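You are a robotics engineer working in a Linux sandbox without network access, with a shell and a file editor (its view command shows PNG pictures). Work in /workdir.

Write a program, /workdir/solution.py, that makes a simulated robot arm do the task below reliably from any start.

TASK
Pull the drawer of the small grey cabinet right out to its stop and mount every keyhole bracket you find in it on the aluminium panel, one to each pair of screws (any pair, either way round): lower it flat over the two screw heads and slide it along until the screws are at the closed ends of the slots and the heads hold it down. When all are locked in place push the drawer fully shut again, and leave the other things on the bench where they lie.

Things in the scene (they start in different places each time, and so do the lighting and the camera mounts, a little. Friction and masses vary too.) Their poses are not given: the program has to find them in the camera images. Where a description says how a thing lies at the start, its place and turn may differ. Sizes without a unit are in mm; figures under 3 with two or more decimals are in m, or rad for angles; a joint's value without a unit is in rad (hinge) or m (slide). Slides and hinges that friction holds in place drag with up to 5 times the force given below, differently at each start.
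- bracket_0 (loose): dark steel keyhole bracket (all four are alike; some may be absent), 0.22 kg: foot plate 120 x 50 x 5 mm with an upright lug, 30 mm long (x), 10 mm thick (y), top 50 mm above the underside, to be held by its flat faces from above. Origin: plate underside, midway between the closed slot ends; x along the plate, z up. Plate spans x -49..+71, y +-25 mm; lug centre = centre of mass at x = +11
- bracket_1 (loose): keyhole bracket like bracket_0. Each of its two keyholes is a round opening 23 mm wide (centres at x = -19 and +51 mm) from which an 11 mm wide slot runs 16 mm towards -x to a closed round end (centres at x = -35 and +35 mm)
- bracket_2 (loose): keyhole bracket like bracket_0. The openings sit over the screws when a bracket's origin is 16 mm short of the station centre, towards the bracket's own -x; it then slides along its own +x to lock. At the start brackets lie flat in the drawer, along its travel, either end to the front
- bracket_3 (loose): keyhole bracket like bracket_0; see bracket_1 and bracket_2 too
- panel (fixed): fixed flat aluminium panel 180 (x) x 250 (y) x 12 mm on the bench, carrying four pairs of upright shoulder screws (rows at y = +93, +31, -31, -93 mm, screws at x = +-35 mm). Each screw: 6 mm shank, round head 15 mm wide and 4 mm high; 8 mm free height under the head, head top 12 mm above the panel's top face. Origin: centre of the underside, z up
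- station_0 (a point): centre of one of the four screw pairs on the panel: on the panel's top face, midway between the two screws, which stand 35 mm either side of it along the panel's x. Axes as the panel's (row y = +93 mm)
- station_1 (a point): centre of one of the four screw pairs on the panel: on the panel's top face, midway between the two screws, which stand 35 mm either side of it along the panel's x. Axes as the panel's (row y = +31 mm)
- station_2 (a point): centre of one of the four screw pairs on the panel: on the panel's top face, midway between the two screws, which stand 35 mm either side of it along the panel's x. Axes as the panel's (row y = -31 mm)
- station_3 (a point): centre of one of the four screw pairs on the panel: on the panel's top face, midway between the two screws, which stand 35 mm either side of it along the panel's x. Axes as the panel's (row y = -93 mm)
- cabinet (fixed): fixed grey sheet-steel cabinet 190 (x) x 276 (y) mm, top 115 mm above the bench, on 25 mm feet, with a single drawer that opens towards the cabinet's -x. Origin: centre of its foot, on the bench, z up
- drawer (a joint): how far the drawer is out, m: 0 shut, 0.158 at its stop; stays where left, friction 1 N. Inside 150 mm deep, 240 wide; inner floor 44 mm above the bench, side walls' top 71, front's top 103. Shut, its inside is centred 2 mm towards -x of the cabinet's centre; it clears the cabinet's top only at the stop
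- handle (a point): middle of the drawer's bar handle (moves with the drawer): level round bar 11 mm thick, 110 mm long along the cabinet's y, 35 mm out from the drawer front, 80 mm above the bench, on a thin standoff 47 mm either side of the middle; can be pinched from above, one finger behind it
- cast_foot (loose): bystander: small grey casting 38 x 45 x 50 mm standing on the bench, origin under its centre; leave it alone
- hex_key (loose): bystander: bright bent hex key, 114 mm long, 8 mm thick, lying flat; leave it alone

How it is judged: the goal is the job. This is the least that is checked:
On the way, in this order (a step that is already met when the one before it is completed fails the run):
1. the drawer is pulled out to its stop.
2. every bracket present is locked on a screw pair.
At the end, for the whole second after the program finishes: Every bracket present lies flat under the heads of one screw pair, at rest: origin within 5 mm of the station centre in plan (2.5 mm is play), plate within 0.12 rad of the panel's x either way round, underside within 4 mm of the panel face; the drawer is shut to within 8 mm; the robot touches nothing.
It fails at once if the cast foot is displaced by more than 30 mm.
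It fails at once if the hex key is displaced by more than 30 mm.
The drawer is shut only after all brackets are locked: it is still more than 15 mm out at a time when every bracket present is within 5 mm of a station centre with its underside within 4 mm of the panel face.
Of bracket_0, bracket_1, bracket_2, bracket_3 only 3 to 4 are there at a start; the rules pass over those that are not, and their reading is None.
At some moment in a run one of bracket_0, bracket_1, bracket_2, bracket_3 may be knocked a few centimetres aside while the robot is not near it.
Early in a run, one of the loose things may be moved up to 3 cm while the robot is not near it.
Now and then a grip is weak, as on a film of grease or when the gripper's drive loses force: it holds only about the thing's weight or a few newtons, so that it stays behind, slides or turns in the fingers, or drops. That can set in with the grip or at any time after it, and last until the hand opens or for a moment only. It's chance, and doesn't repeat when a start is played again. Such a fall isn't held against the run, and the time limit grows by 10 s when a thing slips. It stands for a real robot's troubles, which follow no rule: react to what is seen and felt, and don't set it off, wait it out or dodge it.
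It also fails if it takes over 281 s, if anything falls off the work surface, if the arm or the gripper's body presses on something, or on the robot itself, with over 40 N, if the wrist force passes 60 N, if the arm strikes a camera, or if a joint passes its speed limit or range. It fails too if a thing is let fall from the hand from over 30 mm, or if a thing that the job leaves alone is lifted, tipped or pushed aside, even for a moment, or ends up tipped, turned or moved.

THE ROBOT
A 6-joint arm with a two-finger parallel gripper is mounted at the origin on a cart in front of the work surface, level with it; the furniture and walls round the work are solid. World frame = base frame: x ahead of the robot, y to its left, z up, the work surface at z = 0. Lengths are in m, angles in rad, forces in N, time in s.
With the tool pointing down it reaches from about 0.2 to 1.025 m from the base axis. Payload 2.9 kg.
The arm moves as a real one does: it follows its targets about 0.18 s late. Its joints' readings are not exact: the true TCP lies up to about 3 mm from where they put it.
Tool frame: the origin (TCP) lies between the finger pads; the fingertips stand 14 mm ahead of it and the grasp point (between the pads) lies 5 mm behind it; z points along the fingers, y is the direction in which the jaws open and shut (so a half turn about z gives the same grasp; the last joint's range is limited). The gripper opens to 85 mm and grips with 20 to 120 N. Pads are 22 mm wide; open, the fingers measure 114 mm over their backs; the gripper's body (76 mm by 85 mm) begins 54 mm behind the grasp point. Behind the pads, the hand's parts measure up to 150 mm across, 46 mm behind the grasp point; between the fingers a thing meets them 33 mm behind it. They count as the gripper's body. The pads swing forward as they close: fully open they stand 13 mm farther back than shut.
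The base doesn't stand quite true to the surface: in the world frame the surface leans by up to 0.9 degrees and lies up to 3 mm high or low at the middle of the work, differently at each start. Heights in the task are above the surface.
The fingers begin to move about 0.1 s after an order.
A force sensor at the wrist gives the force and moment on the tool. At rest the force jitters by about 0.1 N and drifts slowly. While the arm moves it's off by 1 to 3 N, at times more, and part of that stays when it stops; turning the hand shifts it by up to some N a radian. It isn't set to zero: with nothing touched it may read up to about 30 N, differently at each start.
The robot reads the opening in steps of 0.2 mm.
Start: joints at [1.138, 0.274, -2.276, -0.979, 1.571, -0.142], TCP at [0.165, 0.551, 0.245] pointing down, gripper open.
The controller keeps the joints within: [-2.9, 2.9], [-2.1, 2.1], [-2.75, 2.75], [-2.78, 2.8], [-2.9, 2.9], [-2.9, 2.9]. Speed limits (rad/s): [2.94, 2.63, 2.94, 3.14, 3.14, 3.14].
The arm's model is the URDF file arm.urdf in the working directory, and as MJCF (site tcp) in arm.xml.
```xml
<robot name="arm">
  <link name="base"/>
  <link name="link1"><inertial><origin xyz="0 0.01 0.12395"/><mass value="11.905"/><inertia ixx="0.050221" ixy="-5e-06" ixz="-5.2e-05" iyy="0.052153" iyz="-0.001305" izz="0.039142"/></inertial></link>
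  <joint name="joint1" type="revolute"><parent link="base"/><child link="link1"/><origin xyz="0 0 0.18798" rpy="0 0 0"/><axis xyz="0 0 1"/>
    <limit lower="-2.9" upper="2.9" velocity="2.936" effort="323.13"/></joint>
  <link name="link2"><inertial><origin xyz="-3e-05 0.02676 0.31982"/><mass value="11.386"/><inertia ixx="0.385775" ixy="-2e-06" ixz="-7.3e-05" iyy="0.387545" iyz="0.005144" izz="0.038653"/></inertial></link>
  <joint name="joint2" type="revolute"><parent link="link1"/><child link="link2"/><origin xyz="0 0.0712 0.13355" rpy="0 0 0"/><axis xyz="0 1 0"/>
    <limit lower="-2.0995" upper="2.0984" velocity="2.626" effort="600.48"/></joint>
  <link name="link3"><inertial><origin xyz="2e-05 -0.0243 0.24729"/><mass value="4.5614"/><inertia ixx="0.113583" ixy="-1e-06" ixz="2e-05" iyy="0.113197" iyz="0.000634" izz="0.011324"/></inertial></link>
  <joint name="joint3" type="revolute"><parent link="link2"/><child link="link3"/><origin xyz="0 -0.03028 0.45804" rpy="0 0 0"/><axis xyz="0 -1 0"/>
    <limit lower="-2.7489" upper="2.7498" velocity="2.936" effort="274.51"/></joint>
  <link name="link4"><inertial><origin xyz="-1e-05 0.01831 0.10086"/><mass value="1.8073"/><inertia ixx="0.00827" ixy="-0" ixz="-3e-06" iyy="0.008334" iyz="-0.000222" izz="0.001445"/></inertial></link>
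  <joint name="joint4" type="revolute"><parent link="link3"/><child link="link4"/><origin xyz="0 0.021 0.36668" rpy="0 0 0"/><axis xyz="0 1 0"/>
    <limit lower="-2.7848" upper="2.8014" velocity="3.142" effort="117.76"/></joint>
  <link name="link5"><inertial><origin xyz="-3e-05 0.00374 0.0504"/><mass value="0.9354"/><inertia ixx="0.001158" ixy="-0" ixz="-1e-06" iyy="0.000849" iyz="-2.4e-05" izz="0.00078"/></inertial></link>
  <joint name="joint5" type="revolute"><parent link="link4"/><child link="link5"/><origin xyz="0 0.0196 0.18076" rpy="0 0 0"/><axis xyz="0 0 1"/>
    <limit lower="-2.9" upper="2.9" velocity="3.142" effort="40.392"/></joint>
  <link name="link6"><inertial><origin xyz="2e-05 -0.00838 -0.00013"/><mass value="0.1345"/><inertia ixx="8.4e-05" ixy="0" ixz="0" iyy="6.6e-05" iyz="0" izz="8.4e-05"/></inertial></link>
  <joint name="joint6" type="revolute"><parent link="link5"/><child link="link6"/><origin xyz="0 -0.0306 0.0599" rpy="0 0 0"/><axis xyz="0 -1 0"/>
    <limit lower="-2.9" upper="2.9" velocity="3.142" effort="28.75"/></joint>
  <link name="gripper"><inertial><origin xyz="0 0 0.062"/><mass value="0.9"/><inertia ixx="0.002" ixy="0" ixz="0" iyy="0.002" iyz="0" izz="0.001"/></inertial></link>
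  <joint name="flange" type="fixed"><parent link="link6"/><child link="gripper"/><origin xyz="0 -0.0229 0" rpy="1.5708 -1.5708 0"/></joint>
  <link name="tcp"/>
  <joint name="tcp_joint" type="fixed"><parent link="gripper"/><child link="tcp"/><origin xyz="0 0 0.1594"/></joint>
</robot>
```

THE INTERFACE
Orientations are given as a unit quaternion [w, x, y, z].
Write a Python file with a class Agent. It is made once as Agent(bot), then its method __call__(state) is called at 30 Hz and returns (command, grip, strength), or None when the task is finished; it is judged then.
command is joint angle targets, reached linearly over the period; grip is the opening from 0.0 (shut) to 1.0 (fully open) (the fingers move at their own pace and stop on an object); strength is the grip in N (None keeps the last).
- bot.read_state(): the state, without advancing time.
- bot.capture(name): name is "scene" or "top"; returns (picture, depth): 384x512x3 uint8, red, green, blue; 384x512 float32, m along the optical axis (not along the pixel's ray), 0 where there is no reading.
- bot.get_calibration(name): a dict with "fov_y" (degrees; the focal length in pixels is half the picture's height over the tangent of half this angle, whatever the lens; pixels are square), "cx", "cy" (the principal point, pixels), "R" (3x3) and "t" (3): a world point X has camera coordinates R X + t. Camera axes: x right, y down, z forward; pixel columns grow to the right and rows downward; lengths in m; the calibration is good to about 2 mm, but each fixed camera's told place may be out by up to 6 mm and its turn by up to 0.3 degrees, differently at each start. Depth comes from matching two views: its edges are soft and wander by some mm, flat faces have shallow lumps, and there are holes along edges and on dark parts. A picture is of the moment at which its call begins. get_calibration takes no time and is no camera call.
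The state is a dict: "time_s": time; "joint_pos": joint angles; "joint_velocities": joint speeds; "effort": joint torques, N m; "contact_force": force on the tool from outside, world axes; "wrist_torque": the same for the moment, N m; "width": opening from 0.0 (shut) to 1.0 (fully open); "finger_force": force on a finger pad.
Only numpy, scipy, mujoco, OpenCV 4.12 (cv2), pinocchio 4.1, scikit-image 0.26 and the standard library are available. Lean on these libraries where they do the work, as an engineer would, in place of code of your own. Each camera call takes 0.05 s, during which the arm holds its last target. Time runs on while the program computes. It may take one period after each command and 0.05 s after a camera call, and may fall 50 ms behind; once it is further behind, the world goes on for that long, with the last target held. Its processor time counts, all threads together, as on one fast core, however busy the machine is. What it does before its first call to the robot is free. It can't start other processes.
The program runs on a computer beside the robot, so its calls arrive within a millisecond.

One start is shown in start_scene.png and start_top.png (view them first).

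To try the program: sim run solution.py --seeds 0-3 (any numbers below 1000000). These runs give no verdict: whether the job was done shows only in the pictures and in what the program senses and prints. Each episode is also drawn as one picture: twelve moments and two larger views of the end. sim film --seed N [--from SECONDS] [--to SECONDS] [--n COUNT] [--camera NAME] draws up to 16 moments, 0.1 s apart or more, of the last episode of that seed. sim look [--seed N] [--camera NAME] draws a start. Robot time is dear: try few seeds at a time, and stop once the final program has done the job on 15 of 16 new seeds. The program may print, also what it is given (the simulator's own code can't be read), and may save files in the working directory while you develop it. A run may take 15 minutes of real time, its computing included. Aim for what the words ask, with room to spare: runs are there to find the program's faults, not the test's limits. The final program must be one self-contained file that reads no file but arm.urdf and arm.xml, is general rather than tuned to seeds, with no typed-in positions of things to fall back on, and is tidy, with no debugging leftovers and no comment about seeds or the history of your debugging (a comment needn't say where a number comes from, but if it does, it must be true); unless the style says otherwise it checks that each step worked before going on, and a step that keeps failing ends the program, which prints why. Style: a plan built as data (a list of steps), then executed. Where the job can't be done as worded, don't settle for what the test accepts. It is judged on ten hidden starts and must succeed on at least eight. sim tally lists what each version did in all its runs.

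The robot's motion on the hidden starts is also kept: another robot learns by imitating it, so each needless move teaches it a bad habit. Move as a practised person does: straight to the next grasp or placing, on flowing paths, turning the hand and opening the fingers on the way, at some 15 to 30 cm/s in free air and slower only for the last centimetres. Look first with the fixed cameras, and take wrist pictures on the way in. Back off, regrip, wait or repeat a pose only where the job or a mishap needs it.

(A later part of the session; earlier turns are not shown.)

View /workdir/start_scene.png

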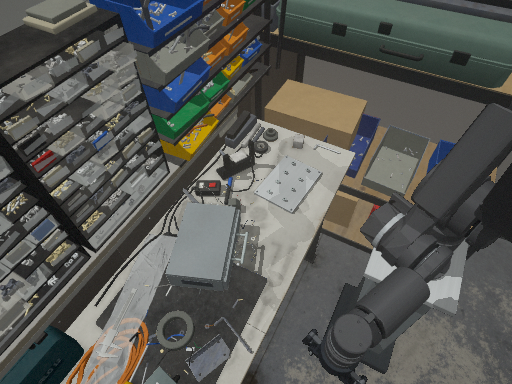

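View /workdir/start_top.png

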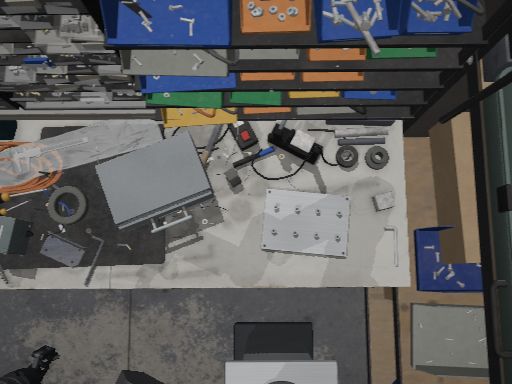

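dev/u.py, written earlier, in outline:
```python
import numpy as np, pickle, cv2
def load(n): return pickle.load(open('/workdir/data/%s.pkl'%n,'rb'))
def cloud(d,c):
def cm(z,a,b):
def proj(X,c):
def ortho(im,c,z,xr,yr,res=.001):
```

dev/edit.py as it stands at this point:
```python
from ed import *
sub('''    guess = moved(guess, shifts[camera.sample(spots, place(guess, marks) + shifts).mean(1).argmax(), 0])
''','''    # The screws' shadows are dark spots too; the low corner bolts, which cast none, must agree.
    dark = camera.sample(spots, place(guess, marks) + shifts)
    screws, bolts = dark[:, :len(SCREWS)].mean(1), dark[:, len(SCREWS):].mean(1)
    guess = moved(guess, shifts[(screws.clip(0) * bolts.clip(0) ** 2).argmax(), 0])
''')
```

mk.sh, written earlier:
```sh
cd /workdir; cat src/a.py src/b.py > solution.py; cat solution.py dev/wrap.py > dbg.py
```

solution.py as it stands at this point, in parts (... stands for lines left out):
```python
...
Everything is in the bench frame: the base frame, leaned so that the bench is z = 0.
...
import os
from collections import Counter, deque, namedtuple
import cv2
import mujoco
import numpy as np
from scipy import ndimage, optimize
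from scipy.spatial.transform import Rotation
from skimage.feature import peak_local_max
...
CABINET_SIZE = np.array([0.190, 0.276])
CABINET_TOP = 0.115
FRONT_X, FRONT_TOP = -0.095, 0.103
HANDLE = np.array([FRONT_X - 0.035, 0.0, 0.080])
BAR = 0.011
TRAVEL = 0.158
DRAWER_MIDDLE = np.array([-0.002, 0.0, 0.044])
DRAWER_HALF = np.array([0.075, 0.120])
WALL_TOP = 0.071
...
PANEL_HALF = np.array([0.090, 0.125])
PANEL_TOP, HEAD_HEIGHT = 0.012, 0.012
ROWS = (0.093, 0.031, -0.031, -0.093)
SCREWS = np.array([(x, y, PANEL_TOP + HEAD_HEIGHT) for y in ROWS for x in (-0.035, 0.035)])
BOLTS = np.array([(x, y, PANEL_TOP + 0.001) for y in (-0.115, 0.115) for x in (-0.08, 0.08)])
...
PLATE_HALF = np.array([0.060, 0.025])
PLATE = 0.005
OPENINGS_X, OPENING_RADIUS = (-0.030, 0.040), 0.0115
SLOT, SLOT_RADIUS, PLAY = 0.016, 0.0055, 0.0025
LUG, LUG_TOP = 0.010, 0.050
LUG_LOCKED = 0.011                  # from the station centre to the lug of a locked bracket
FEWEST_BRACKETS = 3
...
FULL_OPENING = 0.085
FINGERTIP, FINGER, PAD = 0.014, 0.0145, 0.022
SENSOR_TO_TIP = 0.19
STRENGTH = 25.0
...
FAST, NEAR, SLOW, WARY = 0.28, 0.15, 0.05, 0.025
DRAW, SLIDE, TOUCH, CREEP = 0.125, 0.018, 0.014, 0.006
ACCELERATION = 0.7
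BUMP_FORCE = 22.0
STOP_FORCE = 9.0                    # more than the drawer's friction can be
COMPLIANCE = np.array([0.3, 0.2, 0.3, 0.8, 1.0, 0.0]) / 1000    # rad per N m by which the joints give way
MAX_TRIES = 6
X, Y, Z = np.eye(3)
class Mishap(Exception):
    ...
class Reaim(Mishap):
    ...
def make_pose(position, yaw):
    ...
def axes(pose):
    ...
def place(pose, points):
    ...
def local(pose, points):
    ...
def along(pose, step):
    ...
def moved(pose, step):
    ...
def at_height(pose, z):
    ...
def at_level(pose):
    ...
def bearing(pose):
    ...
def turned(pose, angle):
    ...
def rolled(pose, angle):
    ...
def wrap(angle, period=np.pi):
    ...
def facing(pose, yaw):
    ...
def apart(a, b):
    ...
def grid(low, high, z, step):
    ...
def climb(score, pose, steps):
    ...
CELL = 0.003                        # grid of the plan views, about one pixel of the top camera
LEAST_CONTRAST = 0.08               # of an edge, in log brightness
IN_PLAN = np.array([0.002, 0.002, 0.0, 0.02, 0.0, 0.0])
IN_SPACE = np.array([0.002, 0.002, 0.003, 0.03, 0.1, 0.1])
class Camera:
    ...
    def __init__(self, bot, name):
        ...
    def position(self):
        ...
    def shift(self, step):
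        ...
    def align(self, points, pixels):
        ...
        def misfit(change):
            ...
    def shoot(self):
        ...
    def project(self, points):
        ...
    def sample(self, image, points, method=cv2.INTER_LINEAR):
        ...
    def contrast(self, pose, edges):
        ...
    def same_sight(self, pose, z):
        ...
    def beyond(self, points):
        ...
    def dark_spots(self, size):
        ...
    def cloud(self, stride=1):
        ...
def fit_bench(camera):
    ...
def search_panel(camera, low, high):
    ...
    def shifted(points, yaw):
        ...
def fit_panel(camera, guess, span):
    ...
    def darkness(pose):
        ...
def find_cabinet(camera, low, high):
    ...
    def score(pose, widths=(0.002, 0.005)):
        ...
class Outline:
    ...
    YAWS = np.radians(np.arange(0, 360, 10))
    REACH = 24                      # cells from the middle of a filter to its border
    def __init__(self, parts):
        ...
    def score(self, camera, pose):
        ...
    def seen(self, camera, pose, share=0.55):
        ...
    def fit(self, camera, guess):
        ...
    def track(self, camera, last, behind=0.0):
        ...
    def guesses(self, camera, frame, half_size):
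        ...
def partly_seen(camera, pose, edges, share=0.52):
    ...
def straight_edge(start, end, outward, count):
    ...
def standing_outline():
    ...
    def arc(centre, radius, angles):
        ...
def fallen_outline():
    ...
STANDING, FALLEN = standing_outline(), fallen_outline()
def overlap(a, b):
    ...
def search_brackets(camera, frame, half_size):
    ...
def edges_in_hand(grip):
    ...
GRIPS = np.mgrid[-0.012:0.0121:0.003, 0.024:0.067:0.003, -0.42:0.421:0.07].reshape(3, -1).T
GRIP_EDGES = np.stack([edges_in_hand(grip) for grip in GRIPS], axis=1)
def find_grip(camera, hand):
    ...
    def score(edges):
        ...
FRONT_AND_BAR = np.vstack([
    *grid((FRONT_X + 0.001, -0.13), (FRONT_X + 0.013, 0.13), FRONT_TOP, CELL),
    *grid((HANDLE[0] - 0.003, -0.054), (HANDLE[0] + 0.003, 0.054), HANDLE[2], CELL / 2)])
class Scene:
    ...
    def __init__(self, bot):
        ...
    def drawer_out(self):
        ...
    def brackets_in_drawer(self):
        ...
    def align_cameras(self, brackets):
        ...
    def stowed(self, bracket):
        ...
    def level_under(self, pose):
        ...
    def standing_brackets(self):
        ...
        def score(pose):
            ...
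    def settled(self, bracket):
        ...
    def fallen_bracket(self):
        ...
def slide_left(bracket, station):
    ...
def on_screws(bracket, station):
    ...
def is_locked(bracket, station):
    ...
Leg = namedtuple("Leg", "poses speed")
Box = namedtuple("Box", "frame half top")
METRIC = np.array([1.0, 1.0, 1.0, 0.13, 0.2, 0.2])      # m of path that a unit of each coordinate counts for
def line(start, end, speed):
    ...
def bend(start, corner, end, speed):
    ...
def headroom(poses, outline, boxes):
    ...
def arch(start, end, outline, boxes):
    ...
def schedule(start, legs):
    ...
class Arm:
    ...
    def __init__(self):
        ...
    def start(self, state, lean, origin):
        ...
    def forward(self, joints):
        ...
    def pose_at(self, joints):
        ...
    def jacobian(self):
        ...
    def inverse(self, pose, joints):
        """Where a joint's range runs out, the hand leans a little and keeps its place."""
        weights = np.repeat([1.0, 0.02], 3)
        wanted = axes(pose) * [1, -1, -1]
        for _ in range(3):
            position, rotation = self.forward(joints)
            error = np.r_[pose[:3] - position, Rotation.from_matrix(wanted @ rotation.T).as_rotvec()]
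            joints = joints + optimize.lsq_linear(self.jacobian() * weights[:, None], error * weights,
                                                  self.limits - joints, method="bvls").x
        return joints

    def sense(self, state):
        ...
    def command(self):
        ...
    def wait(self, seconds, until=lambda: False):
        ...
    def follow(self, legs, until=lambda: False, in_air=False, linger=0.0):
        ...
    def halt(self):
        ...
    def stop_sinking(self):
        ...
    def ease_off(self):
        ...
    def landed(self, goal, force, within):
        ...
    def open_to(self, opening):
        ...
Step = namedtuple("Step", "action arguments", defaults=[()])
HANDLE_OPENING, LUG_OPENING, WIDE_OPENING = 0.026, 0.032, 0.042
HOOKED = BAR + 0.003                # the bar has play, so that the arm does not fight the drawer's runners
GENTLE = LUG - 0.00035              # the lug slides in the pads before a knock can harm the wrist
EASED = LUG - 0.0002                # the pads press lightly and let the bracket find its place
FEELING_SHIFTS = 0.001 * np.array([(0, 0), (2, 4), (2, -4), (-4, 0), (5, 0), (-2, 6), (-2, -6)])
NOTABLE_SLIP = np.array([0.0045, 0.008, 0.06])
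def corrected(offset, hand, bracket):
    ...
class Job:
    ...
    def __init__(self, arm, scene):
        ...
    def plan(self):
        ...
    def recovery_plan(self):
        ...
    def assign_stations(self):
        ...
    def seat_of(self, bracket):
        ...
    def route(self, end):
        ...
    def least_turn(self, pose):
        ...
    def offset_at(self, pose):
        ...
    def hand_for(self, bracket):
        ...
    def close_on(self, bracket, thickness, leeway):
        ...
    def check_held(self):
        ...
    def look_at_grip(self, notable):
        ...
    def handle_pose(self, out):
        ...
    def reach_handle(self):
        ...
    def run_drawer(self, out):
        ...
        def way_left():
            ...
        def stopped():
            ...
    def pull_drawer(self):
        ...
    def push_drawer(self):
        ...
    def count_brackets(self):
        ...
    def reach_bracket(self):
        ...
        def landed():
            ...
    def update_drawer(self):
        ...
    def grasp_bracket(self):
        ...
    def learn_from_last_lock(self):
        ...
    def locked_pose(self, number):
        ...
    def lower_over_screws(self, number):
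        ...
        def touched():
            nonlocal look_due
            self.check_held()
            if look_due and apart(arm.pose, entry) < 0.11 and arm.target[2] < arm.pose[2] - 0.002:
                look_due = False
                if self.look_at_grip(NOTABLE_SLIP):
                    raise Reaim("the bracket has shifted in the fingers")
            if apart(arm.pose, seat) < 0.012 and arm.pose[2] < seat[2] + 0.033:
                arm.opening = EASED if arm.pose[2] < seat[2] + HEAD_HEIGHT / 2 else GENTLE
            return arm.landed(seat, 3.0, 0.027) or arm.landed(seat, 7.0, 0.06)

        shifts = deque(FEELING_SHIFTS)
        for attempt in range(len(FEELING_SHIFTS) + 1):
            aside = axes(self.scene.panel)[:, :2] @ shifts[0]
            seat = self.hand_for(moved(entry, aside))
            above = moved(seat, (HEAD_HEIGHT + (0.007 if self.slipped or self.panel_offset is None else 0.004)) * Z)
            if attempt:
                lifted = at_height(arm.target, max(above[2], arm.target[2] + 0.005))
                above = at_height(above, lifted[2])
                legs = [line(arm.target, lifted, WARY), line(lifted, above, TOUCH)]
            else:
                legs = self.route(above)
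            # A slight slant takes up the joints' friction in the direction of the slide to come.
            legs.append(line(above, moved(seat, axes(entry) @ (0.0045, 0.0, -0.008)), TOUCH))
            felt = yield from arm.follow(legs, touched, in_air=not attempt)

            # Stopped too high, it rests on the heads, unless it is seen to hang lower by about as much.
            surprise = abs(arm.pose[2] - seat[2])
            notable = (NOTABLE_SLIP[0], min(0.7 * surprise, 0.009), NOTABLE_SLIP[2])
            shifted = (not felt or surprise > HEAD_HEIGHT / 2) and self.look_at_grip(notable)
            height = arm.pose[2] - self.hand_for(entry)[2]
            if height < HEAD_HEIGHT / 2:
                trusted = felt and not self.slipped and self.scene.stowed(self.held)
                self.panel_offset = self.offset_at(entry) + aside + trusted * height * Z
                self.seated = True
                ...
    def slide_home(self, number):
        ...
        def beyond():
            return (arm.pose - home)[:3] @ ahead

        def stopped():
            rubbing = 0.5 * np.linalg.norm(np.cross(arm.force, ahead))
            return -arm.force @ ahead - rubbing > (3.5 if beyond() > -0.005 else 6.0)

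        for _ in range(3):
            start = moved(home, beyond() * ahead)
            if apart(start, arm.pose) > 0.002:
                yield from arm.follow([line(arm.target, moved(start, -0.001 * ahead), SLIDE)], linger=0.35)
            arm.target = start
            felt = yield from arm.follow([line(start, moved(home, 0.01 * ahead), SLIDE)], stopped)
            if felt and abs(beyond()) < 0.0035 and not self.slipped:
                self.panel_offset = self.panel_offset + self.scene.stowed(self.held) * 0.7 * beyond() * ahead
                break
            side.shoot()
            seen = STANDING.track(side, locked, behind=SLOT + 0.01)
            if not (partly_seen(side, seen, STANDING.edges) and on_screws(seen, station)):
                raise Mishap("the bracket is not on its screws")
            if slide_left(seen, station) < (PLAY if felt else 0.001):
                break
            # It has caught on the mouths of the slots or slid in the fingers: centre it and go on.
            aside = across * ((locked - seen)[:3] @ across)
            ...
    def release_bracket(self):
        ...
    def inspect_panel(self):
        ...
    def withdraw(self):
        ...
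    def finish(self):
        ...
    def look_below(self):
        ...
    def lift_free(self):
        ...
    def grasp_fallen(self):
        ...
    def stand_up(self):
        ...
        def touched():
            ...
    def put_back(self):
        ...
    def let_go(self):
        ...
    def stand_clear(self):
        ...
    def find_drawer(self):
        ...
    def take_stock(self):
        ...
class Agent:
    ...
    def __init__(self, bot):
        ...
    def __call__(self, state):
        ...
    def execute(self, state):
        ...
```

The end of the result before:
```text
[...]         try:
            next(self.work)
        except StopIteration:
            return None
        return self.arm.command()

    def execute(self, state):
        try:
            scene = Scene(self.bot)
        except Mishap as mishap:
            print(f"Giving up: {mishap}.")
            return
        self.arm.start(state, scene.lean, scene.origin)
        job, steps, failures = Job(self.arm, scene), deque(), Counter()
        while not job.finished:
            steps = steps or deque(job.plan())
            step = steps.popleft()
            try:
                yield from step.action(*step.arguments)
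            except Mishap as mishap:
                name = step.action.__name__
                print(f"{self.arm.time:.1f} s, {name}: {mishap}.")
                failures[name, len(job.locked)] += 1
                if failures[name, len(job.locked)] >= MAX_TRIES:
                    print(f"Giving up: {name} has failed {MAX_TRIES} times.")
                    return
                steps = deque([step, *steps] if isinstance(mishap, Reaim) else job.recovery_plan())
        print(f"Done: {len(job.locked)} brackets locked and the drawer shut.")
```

```bash
cd /workdir && cat dev/ed.py dev/wrap.py dev/l.py dev/mk.sh; ls data | tail -30; sim tally | tail -30
```

```text
F='/workdir/solution.py'; BAD=[]
def sub(*pairs):
    s=open(F).read()
    for a,b in zip(pairs[::2],pairs[1::2]):
        if s.count(a)!=1: print('FAILED',s.count(a),repr(a)); BAD.append(a)
        else: s=s.replace(a,b)
    open(F,'w').write(s)
def between(a,b,new):
    s=open(F).read(); i=s.index(a); j=s.index(b,i); open(F,'w').write(s[:i]+new+s[j:])

# ---- dev instrumentation
import pickle, functools
np.set_printoptions(precision=1,suppress=True,linewidth=200)
REC=dict(log=[],pics={},cal={}); TAG=['']
def _w(name):
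    f=getattr(Job,name)
    @functools.wraps(f)
    def g(self,*a):
        TAG[0]=name; REC['job']=self
        try: yield from f(self,*a)
        finally:
            A=self.arm; s=''
            if name in('pull_drawer','grasp_bracket'): s='doff %s poff %s w %.1f'%(self.drawer_offset*1e3,None if self.panel_offset is None else self.panel_offset*1e3,A.width*1e3)
            if name=='lower_over_screws': s='poff %s h %.1f'%(None if self.panel_offset is None else self.panel_offset*1e3,(A.pose[2]-self.grip[1]-PANEL_TOP)*1e3)
            if name=='slide_home' and a[0] in self.locked: s='end %s'%(local(self.locked[a[0]],A.pose[:3]-self.offset_at(A.pose))*1e3)
            if name=='push_drawer': s='doff %s'%(self.drawer_offset*1e3)
            if name in('take_stock','count_brackets'): s='locked %s loose %s'%(list(self.locked),[list(map(int,np.r_[b[:3]*1e3,np.degrees(b[3:])].round())) for b in self.loose])
            if name=='inspect_panel' and self.shut:
                for n,e in self.locked.items():
                    b=STANDING.fit(self.scene.top,e); s+=' %d:%s %.0fdeg q%.2f'%(n,-local(along(b,-LUG_LOCKED*X),self.scene.stations[n])[:2]*1e3,np.degrees(wrap(b[3]-e[3])),(self.scene.top.contrast(b,STANDING.edges)>.1).mean())
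            if s and VERBOSE or name=='inspect_panel' and s: print('  [%.1f %s] %s'%(A.time,name,s))
    setattr(Job,name,g)
import inspect as _i
for _n,_f in list(vars(Job).items()):
    if _i.isgeneratorfunction(_f) and _n not in('run_drawer','close_on'): _w(_n)
VERBOSE=True
_fg=find_grip
def find_grip(c,h):
    g=_fg(c,h)
    if VERBOSE or g is None: print('     grip',None if g is None else (g-REC['job'].grip)*[1e3,1e3,57.3])
    return g
def FAULT(ag,st,r): return r
class _Bot:
    def __init__(s,b): s.b=b; s.t=0
    def capture(s,n):
        r=s.b.capture(n); REC['pics'].setdefault('%.1f'%s.t,{})[n]=(r[0],r[1] if s.t<.1 else r[1][:1,:1].copy()); return r
    def get_calibration(s,n): REC['cal'][n]=s.b.get_calibration(n); return REC['cal'][n]
    def read_state(s): return s.b.read_state()
_A=Agent
class Agent(_A):
    def __init__(s,bot): super().__init__(_Bot(bot)); s.saved=False
    def save(s):
        j=REC['job']; k=int(abs(REC['cal']['top']['t'][0])*1e7)%100000
        d={a:b for a,b in REC.items() if a!='job'}; d['cab']=j.scene.cabinet[[0,1,3]]; d['panel']=j.scene.panel[[0,1,3]]
        pickle.dump(d,open('/workdir/data/r%d.pkl'%k,'wb')); P={}
        for t,r in REC['log']: P[t]=max(P.get(t,0),int(np.linalg.norm(r[9:12])))
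        print('  r%d'%k,{a:b for a,b in P.items() if b>12},'q3min %.3f'%min(r[20] for t,r in REC['log']))
    def __call__(s,st):
        s.bot.t=st['time_s']
        try: r=super().__call__(st)
        except Exception: s.save(); raise
        if r is None: s.save(); return r
        a=s.arm; r=FAULT(s,st,r)
        REC['log'].append((TAG[0],np.r_[st['time_s'],a.target[:4],a.pose[:4],a.force,st['wrist_torque'],st['width'],st['finger_force'],r[1],r[0],st['joint_pos']]))
        if np.linalg.norm(a.force)>42 and not s.saved: s.saved=True; s.save()
        return r
from u import *
import sys
np.set_printoptions(precision=2,suppress=True,linewidth=220)
d=load(sys.argv[1]); k=int(sys.argv[2]); fr=d[sys.argv[3]]; a=fr[2]; R=np.array([[np.cos(a),-np.sin(a),0],[np.sin(a),np.cos(a),0],[0,0,1]]); o=np.r_[fr[:2],0]; r0=None
f=lambda v,p:' '.join('%6.*f'%(p,x) for x in v)
for i,(t,r) in enumerate(d['log']):
    if t in sys.argv[4:]:
        if r0 is None: r0=r
        if i%k==0: print(t[:5],'%.2f'%r[0],f((r[1:4]-o)@R*1e3,1),'|',f((r[5:8]-o)@R*1e3,1),'|',f((r-r0)[9:12]@R,1),'|',f((r-r0)[12:15]@R,2),'| %.1f %.1f %.0f'%(r[15]*85,r[16],r[17]*85))
cd /workdir; cat solution.py dev/wrap.py > dbg.py
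d78645.pkl
d80382.pkl
e3.pkl
exp.pkl
id.pkl
r10963.pkl
r13843.pkl
r15453.pkl
r19027.pkl
r23977.pkl
r27292.pkl
r35012.pkl
r3803.pkl
r41582.pkl
r65208.pkl
r76052.pkl
r76641.pkl
r7734.pkl
r78176.pkl
r78645.pkl
r80382.pkl
r83080.pkl
r89359.pkl
r97038.pkl
s0.pkl
s1.pkl
s2.pkl
s3.pkl
s4.pkl
s5.pkl
versions 1-4: 9 runs
version 5, dbg.py: 1 runs, on seeds 3; peak wrist force 61 N, highest fall 0 mm, largest shift of a thing to be left alone 0 mm
version 6, dev/e3.py: 1 runs, on seeds 0; peak wrist force 25 N, highest fall 0 mm, largest shift of a thing to be left alone 0 mm
version 7, dev/e3.py: 1 runs, on seeds 0; peak wrist force 25 N, highest fall 0 mm, largest shift of a thing to be left alone 0 mm
version 8, dbg.py: 4 runs, on seeds 0-3; peak wrist force 63 N, highest fall 1 mm, largest shift of a thing to be left alone 0 mm
version 9, dbg.py: 3 runs, on seeds 2,4-5; peak wrist force 49 N, highest fall 1 mm, largest shift of a thing to be left alone 0 mm
version 10, dbg.py: 6 runs, on seeds 4-7; peak wrist force 66 N, highest fall 1 mm, largest shift of a thing to be left alone 0 mm
version 11, dbg.py: 2 runs, on seeds 4,6; peak wrist force 26 N, highest fall 0 mm, largest shift of a thing to be left alone 0 mm
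version 12, dbg_drop.py: 3 runs, on seeds 8-10; peak wrist force 63 N, highest fall 93 mm, largest shift of a thing to be left alone 0 mm
version 13, dbg_drop.py: 3 runs, on seeds 9-11; peak wrist force 31 N, highest fall 104 mm, largest shift of a thing to be left alone 0 mm
version 14, dbg_drop.py: 3 runs, on seeds 10-12; peak wrist force 31 N, highest fall 75 mm, largest shift of a thing to be left alone 0 mm
version 15, dbg_drop.py: 3 runs, on seeds 9-10,12; peak wrist force 65 N, highest fall 69 mm, largest shift of a thing to be left alone 0 mm
version 16, dbg.py: 6 runs, on seeds 13-18; peak wrist force 35 N, highest fall 0 mm, largest shift of a thing to be left alone 0 mm
The program as it stands hasn't run.
```

```bash
cd /workdir && ls -lt data | head -8; cat > dev/sl.py <<'E'
from u import *
import sys,glob,os
for f in sorted(glob.glob('/workdir/data/r*.pkl'),key=os.path.getmtime)[-int(sys.argv[1]):]:
    d=load(os.path.basename(f)[:-4]); fr=d['panel']; a=fr[2]; R=np.array([[np.cos(a),-np.sin(a),0],[np.sin(a),np.cos(a),0],[0,0,1]])
    runs=[];prev=None
    for t,r in d['log']:
        if t=='slide_home':
            if prev!=t: runs.append([])
            runs[-1].append(r)
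        prev=t
    print(os.path.basename(f),'panel yaw-bearing %.0f'%np.degrees(a-np.arctan2(fr[1],fr[0])))
    for r in runs:
        r=np.array(r); e=(r[:,5:8]-r[:,1:4])@R*1e3; F=r[:,9:12]@R
        print('  t %.1f dur %.2f lat err'%(r[0,0],r[-1,0]-r[0,0]),np.round(e[::6,1],1)[:14],'Fy',np.round(F[::6,1])[:14])
E
python3 dev/sl.py 6
```

```text
total 793180
-rw-r--r-- 1 agent agent 26314374 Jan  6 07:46 d41582.pkl
-rw-r--r-- 1 agent agent 11897623 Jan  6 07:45 r10963.pkl
-rw-r--r-- 1 agent agent 19197035 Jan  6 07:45 r76641.pkl
-rw-r--r-- 1 agent agent 26314374 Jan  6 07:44 r41582.pkl
-rw-r--r-- 1 agent agent 16715425 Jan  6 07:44 r35012.pkl
-rw-r--r-- 1 agent agent 14942869 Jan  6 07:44 r13843.pkl
-rw-r--r-- 1 agent agent 12495861 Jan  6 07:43 r7734.pkl
r7734.pkl panel yaw-bearing 21
  t 12.6 dur 1.17 lat err [-0.1 -0.4 -1.9 -0.2 -0.2 -0.4] Fy [ 1.  4.  0.  0. -0. -0.]
  t 20.9 dur 1.20 lat err [-0.1 -0.4 -1.6 -0.5 -0.6 -0.2 -0. ] Fy [ 1.  4. -0. -1. -0.  0. -0.]
  t 29.9 dur 1.17 lat err [-0.5 -0.9 -1.5 -2.5 -2.  -2.1] Fy [ 1.  1.  1. -0.  5.  2.]
r13843.pkl panel yaw-bearing -13
  t 12.9 dur 1.10 lat err [-0.  -0.1 -0.1 -0.   0.   0.1] Fy [ 2.  1. -0. -0.  0. -0.]
  t 21.3 dur 1.10 lat err [-0.  0.  0.  0.  0. -0.] Fy [ 2. -0. -0. -0. -0. -0.]
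  t 32.2 dur 1.10 lat err [-0.2 -0.2 -0.2 -0.9 -1.2 -0.4] Fy [ 2. -0. -0.  0. -0.  0.]
  t 40.5 dur 1.10 lat err [-0.   0.3  0.2  0.2  0.1  0.1] Fy [ 1. -1.  0.  0. -0. -0.]
r35012.pkl panel yaw-bearing -0
  t 14.7 dur 1.20 lat err [-0.  -0.3 -1.3 -0.2 -0.1 -0.2 -0.4] Fy [ 1.  2. -0. -0. -0. -0.  1.]
  t 23.9 dur 1.17 lat err [-0.  -0.2 -0.1 -0.1 -0.  -0.1] Fy [ 2. -0. -0. -0. -0. -1.]
  t 32.6 dur 1.07 lat err [-0.  -0.1 -0.3 -0.2 -0.2 -0.1] Fy [ 1.  0.  1.  0.  0. -1.]
  t 41.0 dur 1.10 lat err [-0.1 -0.1 -0.1 -0.  -0.   0.1] Fy [-0. -0. -1.  0. -1. -0.]
r41582.pkl panel yaw-bearing 25
r76641.pkl panel yaw-bearing 16
  t 12.6 dur 1.10 lat err [ 0.1 -0.3 -1.9 -0.4 -0.1 -0.4] Fy [ 2.  3. -0. -0. -0. -0.]
  t 21.3 dur 1.10 lat err [-1.  -1.4 -2.4 -2.5 -2.1 -2.3] Fy [2. 1. 1. 0. 4. 3.]
  t 29.8 dur 1.03 lat err [-0.  -0.2 -1.4 -0.6 -0.3  0. ] Fy [ 2.  2.  0.  0.  0. -1.]
  t 38.2 dur 1.10 lat err [-0.5 -0.8 -1.3 -2.3 -1.9 -2.1] Fy [1. 0. 0. 1. 5. 4.]
  t 48.0 dur 2.12 lat err [ 0.3  3.3  4.1  1.3  1.1  0.2 -1.4 -2.2 -0.  -0. ] Fy [0. 0. 0. 2. 2. 2. 1. 5. 9. 8.]
  t 56.3 dur 0.80 lat err [-1.8 -1.8 -1.3 -1.2 -0.7] Fy [-0. -0. -7. -3. -6.]
r10963.pkl panel yaw-bearing 9
  t 12.4 dur 1.10 lat err [-0.1 -0.2 -1.4 -0.6 -0.4  0. ] Fy [ 3.  2. -1. -0. -0.  0.]
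  t 20.4 dur 1.10 lat err [-0.5 -0.7 -1.3 -2.3 -2.5 -2.7] Fy [ 2.  1.  1.  1.  3. -1.]
  t 28.8 dur 1.10 lat err [-0.2 -0.4 -0.6 -1.1 -1.7 -2.2] Fy [ 0.  0. -0.  0.  1.  0.]
```

```bash
cd /workdir && python3 dev/l.py r76641 2 panel slide_home | awk '$2>47'
```

```text
slide 48.02   -5.1  -26.8   51.9 |   -5.0  -26.5   52.0 |    2.5   -1.7  -15.7 |  -0.30  -0.29   0.03 | 9.5 28.6 10
slide 48.09   -5.3  -27.5   52.1 |   -5.0  -26.5   52.0 |    2.6   -1.5  -15.1 |  -0.31  -0.30   0.02 | 9.5 28.7 10
slide 48.16   -5.5  -28.6   52.4 |   -5.1  -26.5   51.9 |    2.6   -1.6  -15.3 |  -0.31  -0.30   0.02 | 9.5 28.7 10
slide 48.23   -5.7  -29.8   52.8 |   -5.1  -26.5   51.9 |    2.5   -1.6  -16.9 |  -0.27  -0.31   0.02 | 9.8 8.6 10
slide 48.29   -5.9  -30.8   53.0 |   -5.0  -26.5   52.0 |    2.4   -1.6  -16.9 |  -0.26  -0.32   0.02 | 9.8 7.7 10
slide 48.36   -6.0  -31.3   53.2 |   -5.1  -26.5   52.0 |    2.5   -1.2  -16.9 |  -0.24  -0.32   0.02 | 9.8 7.7 10
slide 48.42   -6.0  -31.3   53.2 |   -5.2  -27.3   52.0 |    2.5   -1.4  -17.0 |  -0.24  -0.30   0.02 | 9.8 7.7 10
slide 48.49   -6.0  -31.3   53.2 |   -5.3  -28.4   51.9 |    2.1    0.6   -3.9 |   0.02  -0.35   0.02 | 9.8 9.8 10
slide 48.56   -6.0  -31.3   53.2 |   -5.4  -29.5   51.9 |    2.5    1.1   -3.6 |   0.01  -0.34   0.03 | 9.8 9.7 10
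slide 48.62   -6.0  -31.3   53.2 |   -5.5  -30.0   51.9 |    3.2    0.4   -5.8 |  -0.04  -0.36   0.03 | 9.8 9.4 10
slide 48.69   -6.0  -31.3   53.2 |   -5.5  -30.2   51.9 |    3.2   -0.1   -6.5 |  -0.08  -0.40   0.03 | 9.8 9.2 10
slide 48.76   -4.7  -31.3   53.2 |   -5.6  -30.2   51.9 |    3.1    0.1   -6.4 |  -0.06  -0.41   0.03 | 9.8 9.2 10
slide 48.83   -4.1  -31.3   53.2 |   -5.5  -30.2   51.9 |    3.1   -0.1   -6.5 |  -0.08  -0.40   0.04 | 9.8 9.2 10
slide 48.89   -3.0  -31.3   53.2 |   -5.4  -30.3   51.8 |   -2.0    0.6    7.8 |   0.06   0.37   0.03 | 9.8 11.3 10
slide 48.96   -1.8  -31.3   53.2 |   -4.8  -30.7   51.8 |   -1.0   -0.3    2.0 |  -0.10   0.21   0.03 | 9.8 10.3 10
slide 49.02   -0.6  -31.3   53.2 |   -4.0  -31.1   51.8 |    0.7   -0.1   -6.9 |  -0.22  -0.03   0.00 | 9.8 8.9 10
slide 49.09    0.6  -31.3   53.2 |   -3.1  -31.6   51.8 |    1.1   -0.6   -8.8 |  -0.24  -0.08   0.00 | 9.8 8.6 10
slide 49.16    1.8  -31.3   53.2 |   -2.1  -32.2   51.8 |    0.2   -0.4   -4.4 |  -0.19   0.06   0.01 | 9.8 9.3 10
slide 49.23    3.0  -31.3   53.2 |   -1.2  -32.8   51.8 |   -0.3   -0.7   -1.3 |  -0.16   0.14   0.02 | 9.8 9.7 10
slide 49.29    4.2  -31.3   53.2 |   -0.1  -33.3   51.8 |   -0.4   -1.3   -2.6 |  -0.25   0.14   0.02 | 9.8 9.6 10
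slide 49.36    5.4  -31.3   53.2 |    1.0  -33.5   51.8 |   -0.3   -1.8   -5.3 |  -0.36   0.06   0.00 | 9.8 9.2 10
slide 49.42    6.6  -31.3   53.2 |    2.1  -33.5   51.8 |   -8.9    2.8    2.4 |   0.39   1.76  -0.05 | 9.8 11.0 10
slide 49.49    3.1  -31.4   53.2 |    2.8  -33.3   51.7 |  -16.0    3.5    8.1 |   0.65   2.93  -0.11 | 9.8 14.3 10
slide 49.66    3.7  -32.8   51.5 |    3.7  -32.8   51.5 |  -14.6    6.5    0.7 |   1.11   2.75  -0.18 | 9.8 16.6 10
slide 49.77    3.7  -32.8   51.5 |    3.7  -32.8   51.5 |  -13.6    7.5    1.2 |   1.29   2.54  -0.20 | 9.8 17.1 10
slide 49.84    3.7  -32.8   51.5 |    3.7  -32.9   51.5 |  -13.6    7.5    1.1 |   1.28   2.54  -0.19 | 9.8 17.1 10
slide 49.91    3.7  -32.8   51.5 |    3.8  -32.8   51.5 |  -14.2    7.4   -1.7 |   1.27   2.67  -0.19 | 9.8 16.7 10
slide 49.98    3.7  -32.8   51.5 |    3.8  -32.9   51.5 |  -14.7    6.7   -5.1 |   1.18   2.77  -0.18 | 9.8 16.3 10
slide 50.04    3.7  -32.8   51.5 |    3.7  -32.9   51.5 |  -14.6    6.8   -5.1 |   1.19   2.75  -0.19 | 9.8 16.3 10
slide 50.11    3.7  -32.8   51.5 |    3.8  -32.9   51.6 |  -14.5    6.8   -5.1 |   1.19   2.75  -0.20 | 9.8 16.3 10
slide 56.33    3.1  -28.7   53.2 |    2.5  -30.5   52.0 |    2.6   -1.6  -15.3 |  -0.26  -0.35   0.01 | 9.5 31.0 10
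slide 56.40    4.0  -28.7   53.2 |    2.5  -30.5   52.0 |    2.6   -1.5  -15.2 |  -0.25  -0.34   0.01 | 9.5 31.0 10
slide 56.47    5.2  -28.7   53.2 |    2.5  -30.5   52.0 |    2.6   -1.6  -16.5 |  -0.27  -0.32   0.02 | 9.6 21.5 10
slide 56.53    6.4  -28.7   53.2 |    2.5  -30.4   52.0 |    2.3   -1.5  -17.1 |  -0.25  -0.30   0.02 | 9.8 7.9 10
slide 56.60    7.6  -28.7   53.2 |    3.2  -30.1   51.8 |   -2.5   -3.3    5.3 |  -0.70   0.40  -0.00 | 9.8 11.1 10
slide 56.67    8.8  -28.7   53.2 |    4.3  -29.9   51.4 |   -6.6   -8.0    6.1 |  -1.42   1.14  -0.14 | 9.8 12.0 10
slide 56.73   10.0  -28.7   53.2 |    5.5  -30.1   51.4 |   -2.6   -8.3   -4.5 |  -1.48   0.52  -0.20 | 9.8 12.3 10
slide 56.80   11.2  -28.7   53.2 |    6.7  -30.1   51.4 |    1.3   -5.4  -14.0 |  -1.04  -0.20  -0.12 | 9.8 9.3 10
slide 56.87   12.4  -28.7   53.2 |    7.9  -30.1   51.4 |    1.2   -3.7  -11.3 |  -0.76  -0.19  -0.05 | 9.8 8.9 10
slide 56.93   13.6  -28.7   53.2 |    9.0  -29.7   51.4 |    1.0   -6.6  -15.5 |  -1.30  -0.16  -0.12 | 9.8 9.9 10
slide 57.00   14.8  -28.7   53.2 |   10.3  -29.4   51.6 |    0.6   -8.3  -17.1 |  -1.69  -0.06  -0.18 | 9.8 11.5 10
slide 57.07   16.0  -28.7   53.2 |   11.7  -29.4   52.0 |    1.2   -8.3  -18.0 |  -1.68  -0.04  -0.17 | 9.8 11.4 10
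```

```bash
cd /workdir && cat > edit.py <<'E'
import sys; sys.path.insert(0,'dev')
from ed import *
sub('''        for _ in range(3):
            start = moved(home, beyond() * ahead)
            if apart(start, arm.pose) > 0.002:
                yield from arm.follow([line(arm.target, moved(start, -0.001 * ahead), SLIDE)], linger=0.35)
            arm.target = start
''','''        for attempt in range(3):
            start = moved(home, (beyond() - (0.004 if attempt else 0.0)) * ahead)
            if apart(start, arm.pose) > 0.002:
                yield from arm.follow([line(arm.target, start, SLIDE)], linger=0.35)
            arm.target = start
''',
'''            # It has caught on the mouths of the slots or slid in the fingers: centre it and go on.
''','''            # It has caught on the mouths of the slots or slid in the fingers: draw back, centre it and go on.
''',
'''                trusted = felt and not self.slipped and self.scene.stowed(self.held)
                self.panel_offset = self.offset_at(entry) + aside + trusted * height * Z
''','''                # A slip too small to be seen also changes the height felt, so it is taken only within limits.
                trusted = felt and not self.slipped and self.scene.stowed(self.held)
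                height = np.clip(height, -0.0015, 0.004 if self.panel_offset is None else 0.001)
                self.panel_offset = self.offset_at(entry) + aside + trusted * height * Z
''')
sys.exit(len(BAD))
E
python3 edit.py && sh dev/mk.sh && sim run dbg.py --seeds 16-17
```

```text
seed 16: ran (41.65 s, 0.08 s of it while the program computed)
  peaks (forces smoothed over 0.04 s; joint_speed as a share of its limit): {'wrist_N': 22.28, 'joint_speed': 0.47}
  printed:
      [5.8 pull_drawer] doff [3.1 0.9 0. ] poff None w 14.0
      [6.0 count_brackets] locked [] loose [[541, 242, 44, 195, 0, 0], [501, 353, 44, 198, 0, 0], [484, 409, 44, 16, 0, 0]]
      [8.7 grasp_bracket] doff [3.  1.3 0. ] poff None w 9.3
         grip [-0.8  0.8  0. ]
      [12.6 lower_over_screws] poff [3.  1.3 1.6] h 1.6
      [13.7 slide_home] end [-0.3  0.4 47.8]
      [17.6 grasp_bracket] doff [3.  1.3 0. ] poff [3.6 1.6 1.6] w 9.5
      [18.1 lower_over_screws] poff [3.6 1.6 1.6] h 69.0
    18.1 s, lower_over_screws: the bracket has slipped out of the fingers.
      [19.9 grasp_bracket] doff [3.  1.3 0. ] poff [3.6 1.6 1.6] w 9.5
         grip [ 1.1 -1.7  0. ]
      [23.8 lower_over_screws] poff [3.6 1.6 0.7] h 0.7
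      [25.0 slide_home] end [ 0.4  0.1 39.5]
      [28.8 grasp_bracket] doff [3.  1.3 0. ] poff [2.7 1.3 0.7] w 9.3
         grip [ 0.3 -0.4 -0.1]
      [32.5 lower_over_screws] poff [2.7 1.3 1.2] h 1.2
      [33.8 slide_home] end [ 0.4 -1.9 43.5]
      [39.4 push_drawer] doff [3.5 1.4 0. ]
      [40.3 inspect_panel]  2:[0.9 0.7] -0deg q0.92 1:[ 2.2 -0. ] -0deg q0.90 0:[ 0.5 -1.8] 0deg q0.93
    Done: 3 brackets locked and the drawer shut.
      r41582 {'count_brackets': 20, 'slide_home': 24, 'release_bracket': 16, 'push_drawer': 21} q3min -2.670
seed 17: ran (64.17 s, 0.25 s of it while the program computed)
  peaks (forces smoothed over 0.04 s; joint_speed as a share of its limit): {'wrist_N': 55.53, 'joint_speed': 0.57}
  printed:
      [6.1 pull_drawer] doff [-0.2 -0.   0. ] poff None w 14.0
      [6.3 count_brackets] locked [] loose [[543, 224, 44, 196, 0, 0], [532, 282, 44, 14, 0, 0], [510, 339, 44, 194, 0, 0], [503, 391, 44, 16, 0, 0]]
      [9.0 grasp_bracket] doff [-0.2 -0.1  0. ] poff None w 9.5
         grip [0.4 1.7 0.9]
      [12.6 lower_over_screws] poff [-0.2 -0.1  2.5] h 2.5
      [13.8 slide_home] end [-0.4  0.3 48.4]
      [17.6 grasp_bracket] doff [-0.2 -0.1  0. ] poff [ 0.7 -0.1  2.5] w 9.5
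         grip [-0.6 -1.9  0.3]
      [21.3 lower_over_screws] poff [ 0.7 -0.1  2.2] h 2.2
      [22.4 slide_home] end [-0.  -2.2 37. ]
      [26.2 grasp_bracket] doff [-0.2 -0.1  0. ] poff [ 0.6 -0.2  2.2] w 9.5
         grip [ 0.6 -1.9  1.1]
      [29.9 lower_over_screws] poff [ 0.6 -0.2  2.1] h 2.1
      [31.0 slide_home] end [-0.2 -0.  39.3]
      [34.6 grasp_bracket] doff [-0.2 -0.1  0. ] poff [ 1.  -0.2  2.1] w 9.3
      [35.1 lower_over_screws] poff [ 1.  -0.2  2.1] h 63.7
    35.1 s, lower_over_screws: the bracket has slipped out of the fingers.
      [36.8 grasp_bracket] doff [-0.2 -0.1  0. ] poff [ 1.  -0.2  2.1] w 9.3
      [37.3 lower_over_screws] poff [ 1.  -0.2  2.1] h 63.7
    37.3 s, lower_over_screws: the bracket has slipped out of the fingers.
      [39.0 grasp_bracket] doff [-0.2 -0.1  0. ] poff [ 1.  -0.2  2.1] w 9.5
         grip [-0.5 -2.2  1. ]
      [42.7 lower_over_screws] poff [ 1.  -0.2  1.2] h 1.2
      [43.8 slide_home] end [-0.2 -2.1 43.8]
    46.8 s, inspect_panel: a mounted bracket does not look locked.
      [48.9 take_stock] locked [0, 3, 1] loose [[472, -100, 12, 12, 0, 0]]
      [52.5 grasp_bracket] doff [-0.2 -0.1  0. ] poff [ 0.4 -0.2  1.2] w 9.5
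      [56.0 slide_home] end [-0.2 -0.4 36.6]
      r76641 {'pull_drawer': 14, 'count_brackets': 23, 'slide_home': 37, 'release_bracket': 60} q3min -2.702
      [61.9 push_drawer] doff [0.5 0.1 0. ]
      [62.8 inspect_panel]  0:[ 0.8 -2.1] 0deg q0.93 3:[2.1 0.2] 0deg q0.89 1:[ 1.9 -0.1] -0deg q0.89 2:[-0.1 -0.3] 3deg q0.92
    Done: 4 brackets locked and the drawer shut.
      r76641 {'pull_drawer': 14, 'count_brackets': 23, 'slide_home': 37, 'release_bracket': 62, 'push_drawer': 21} q3min -2.704
seed 16 drawn, picture: /workdir/pics/film_47_16.png
seed 17 drawn, picture: /workdir/pics/film_47_17.png
2 run
```

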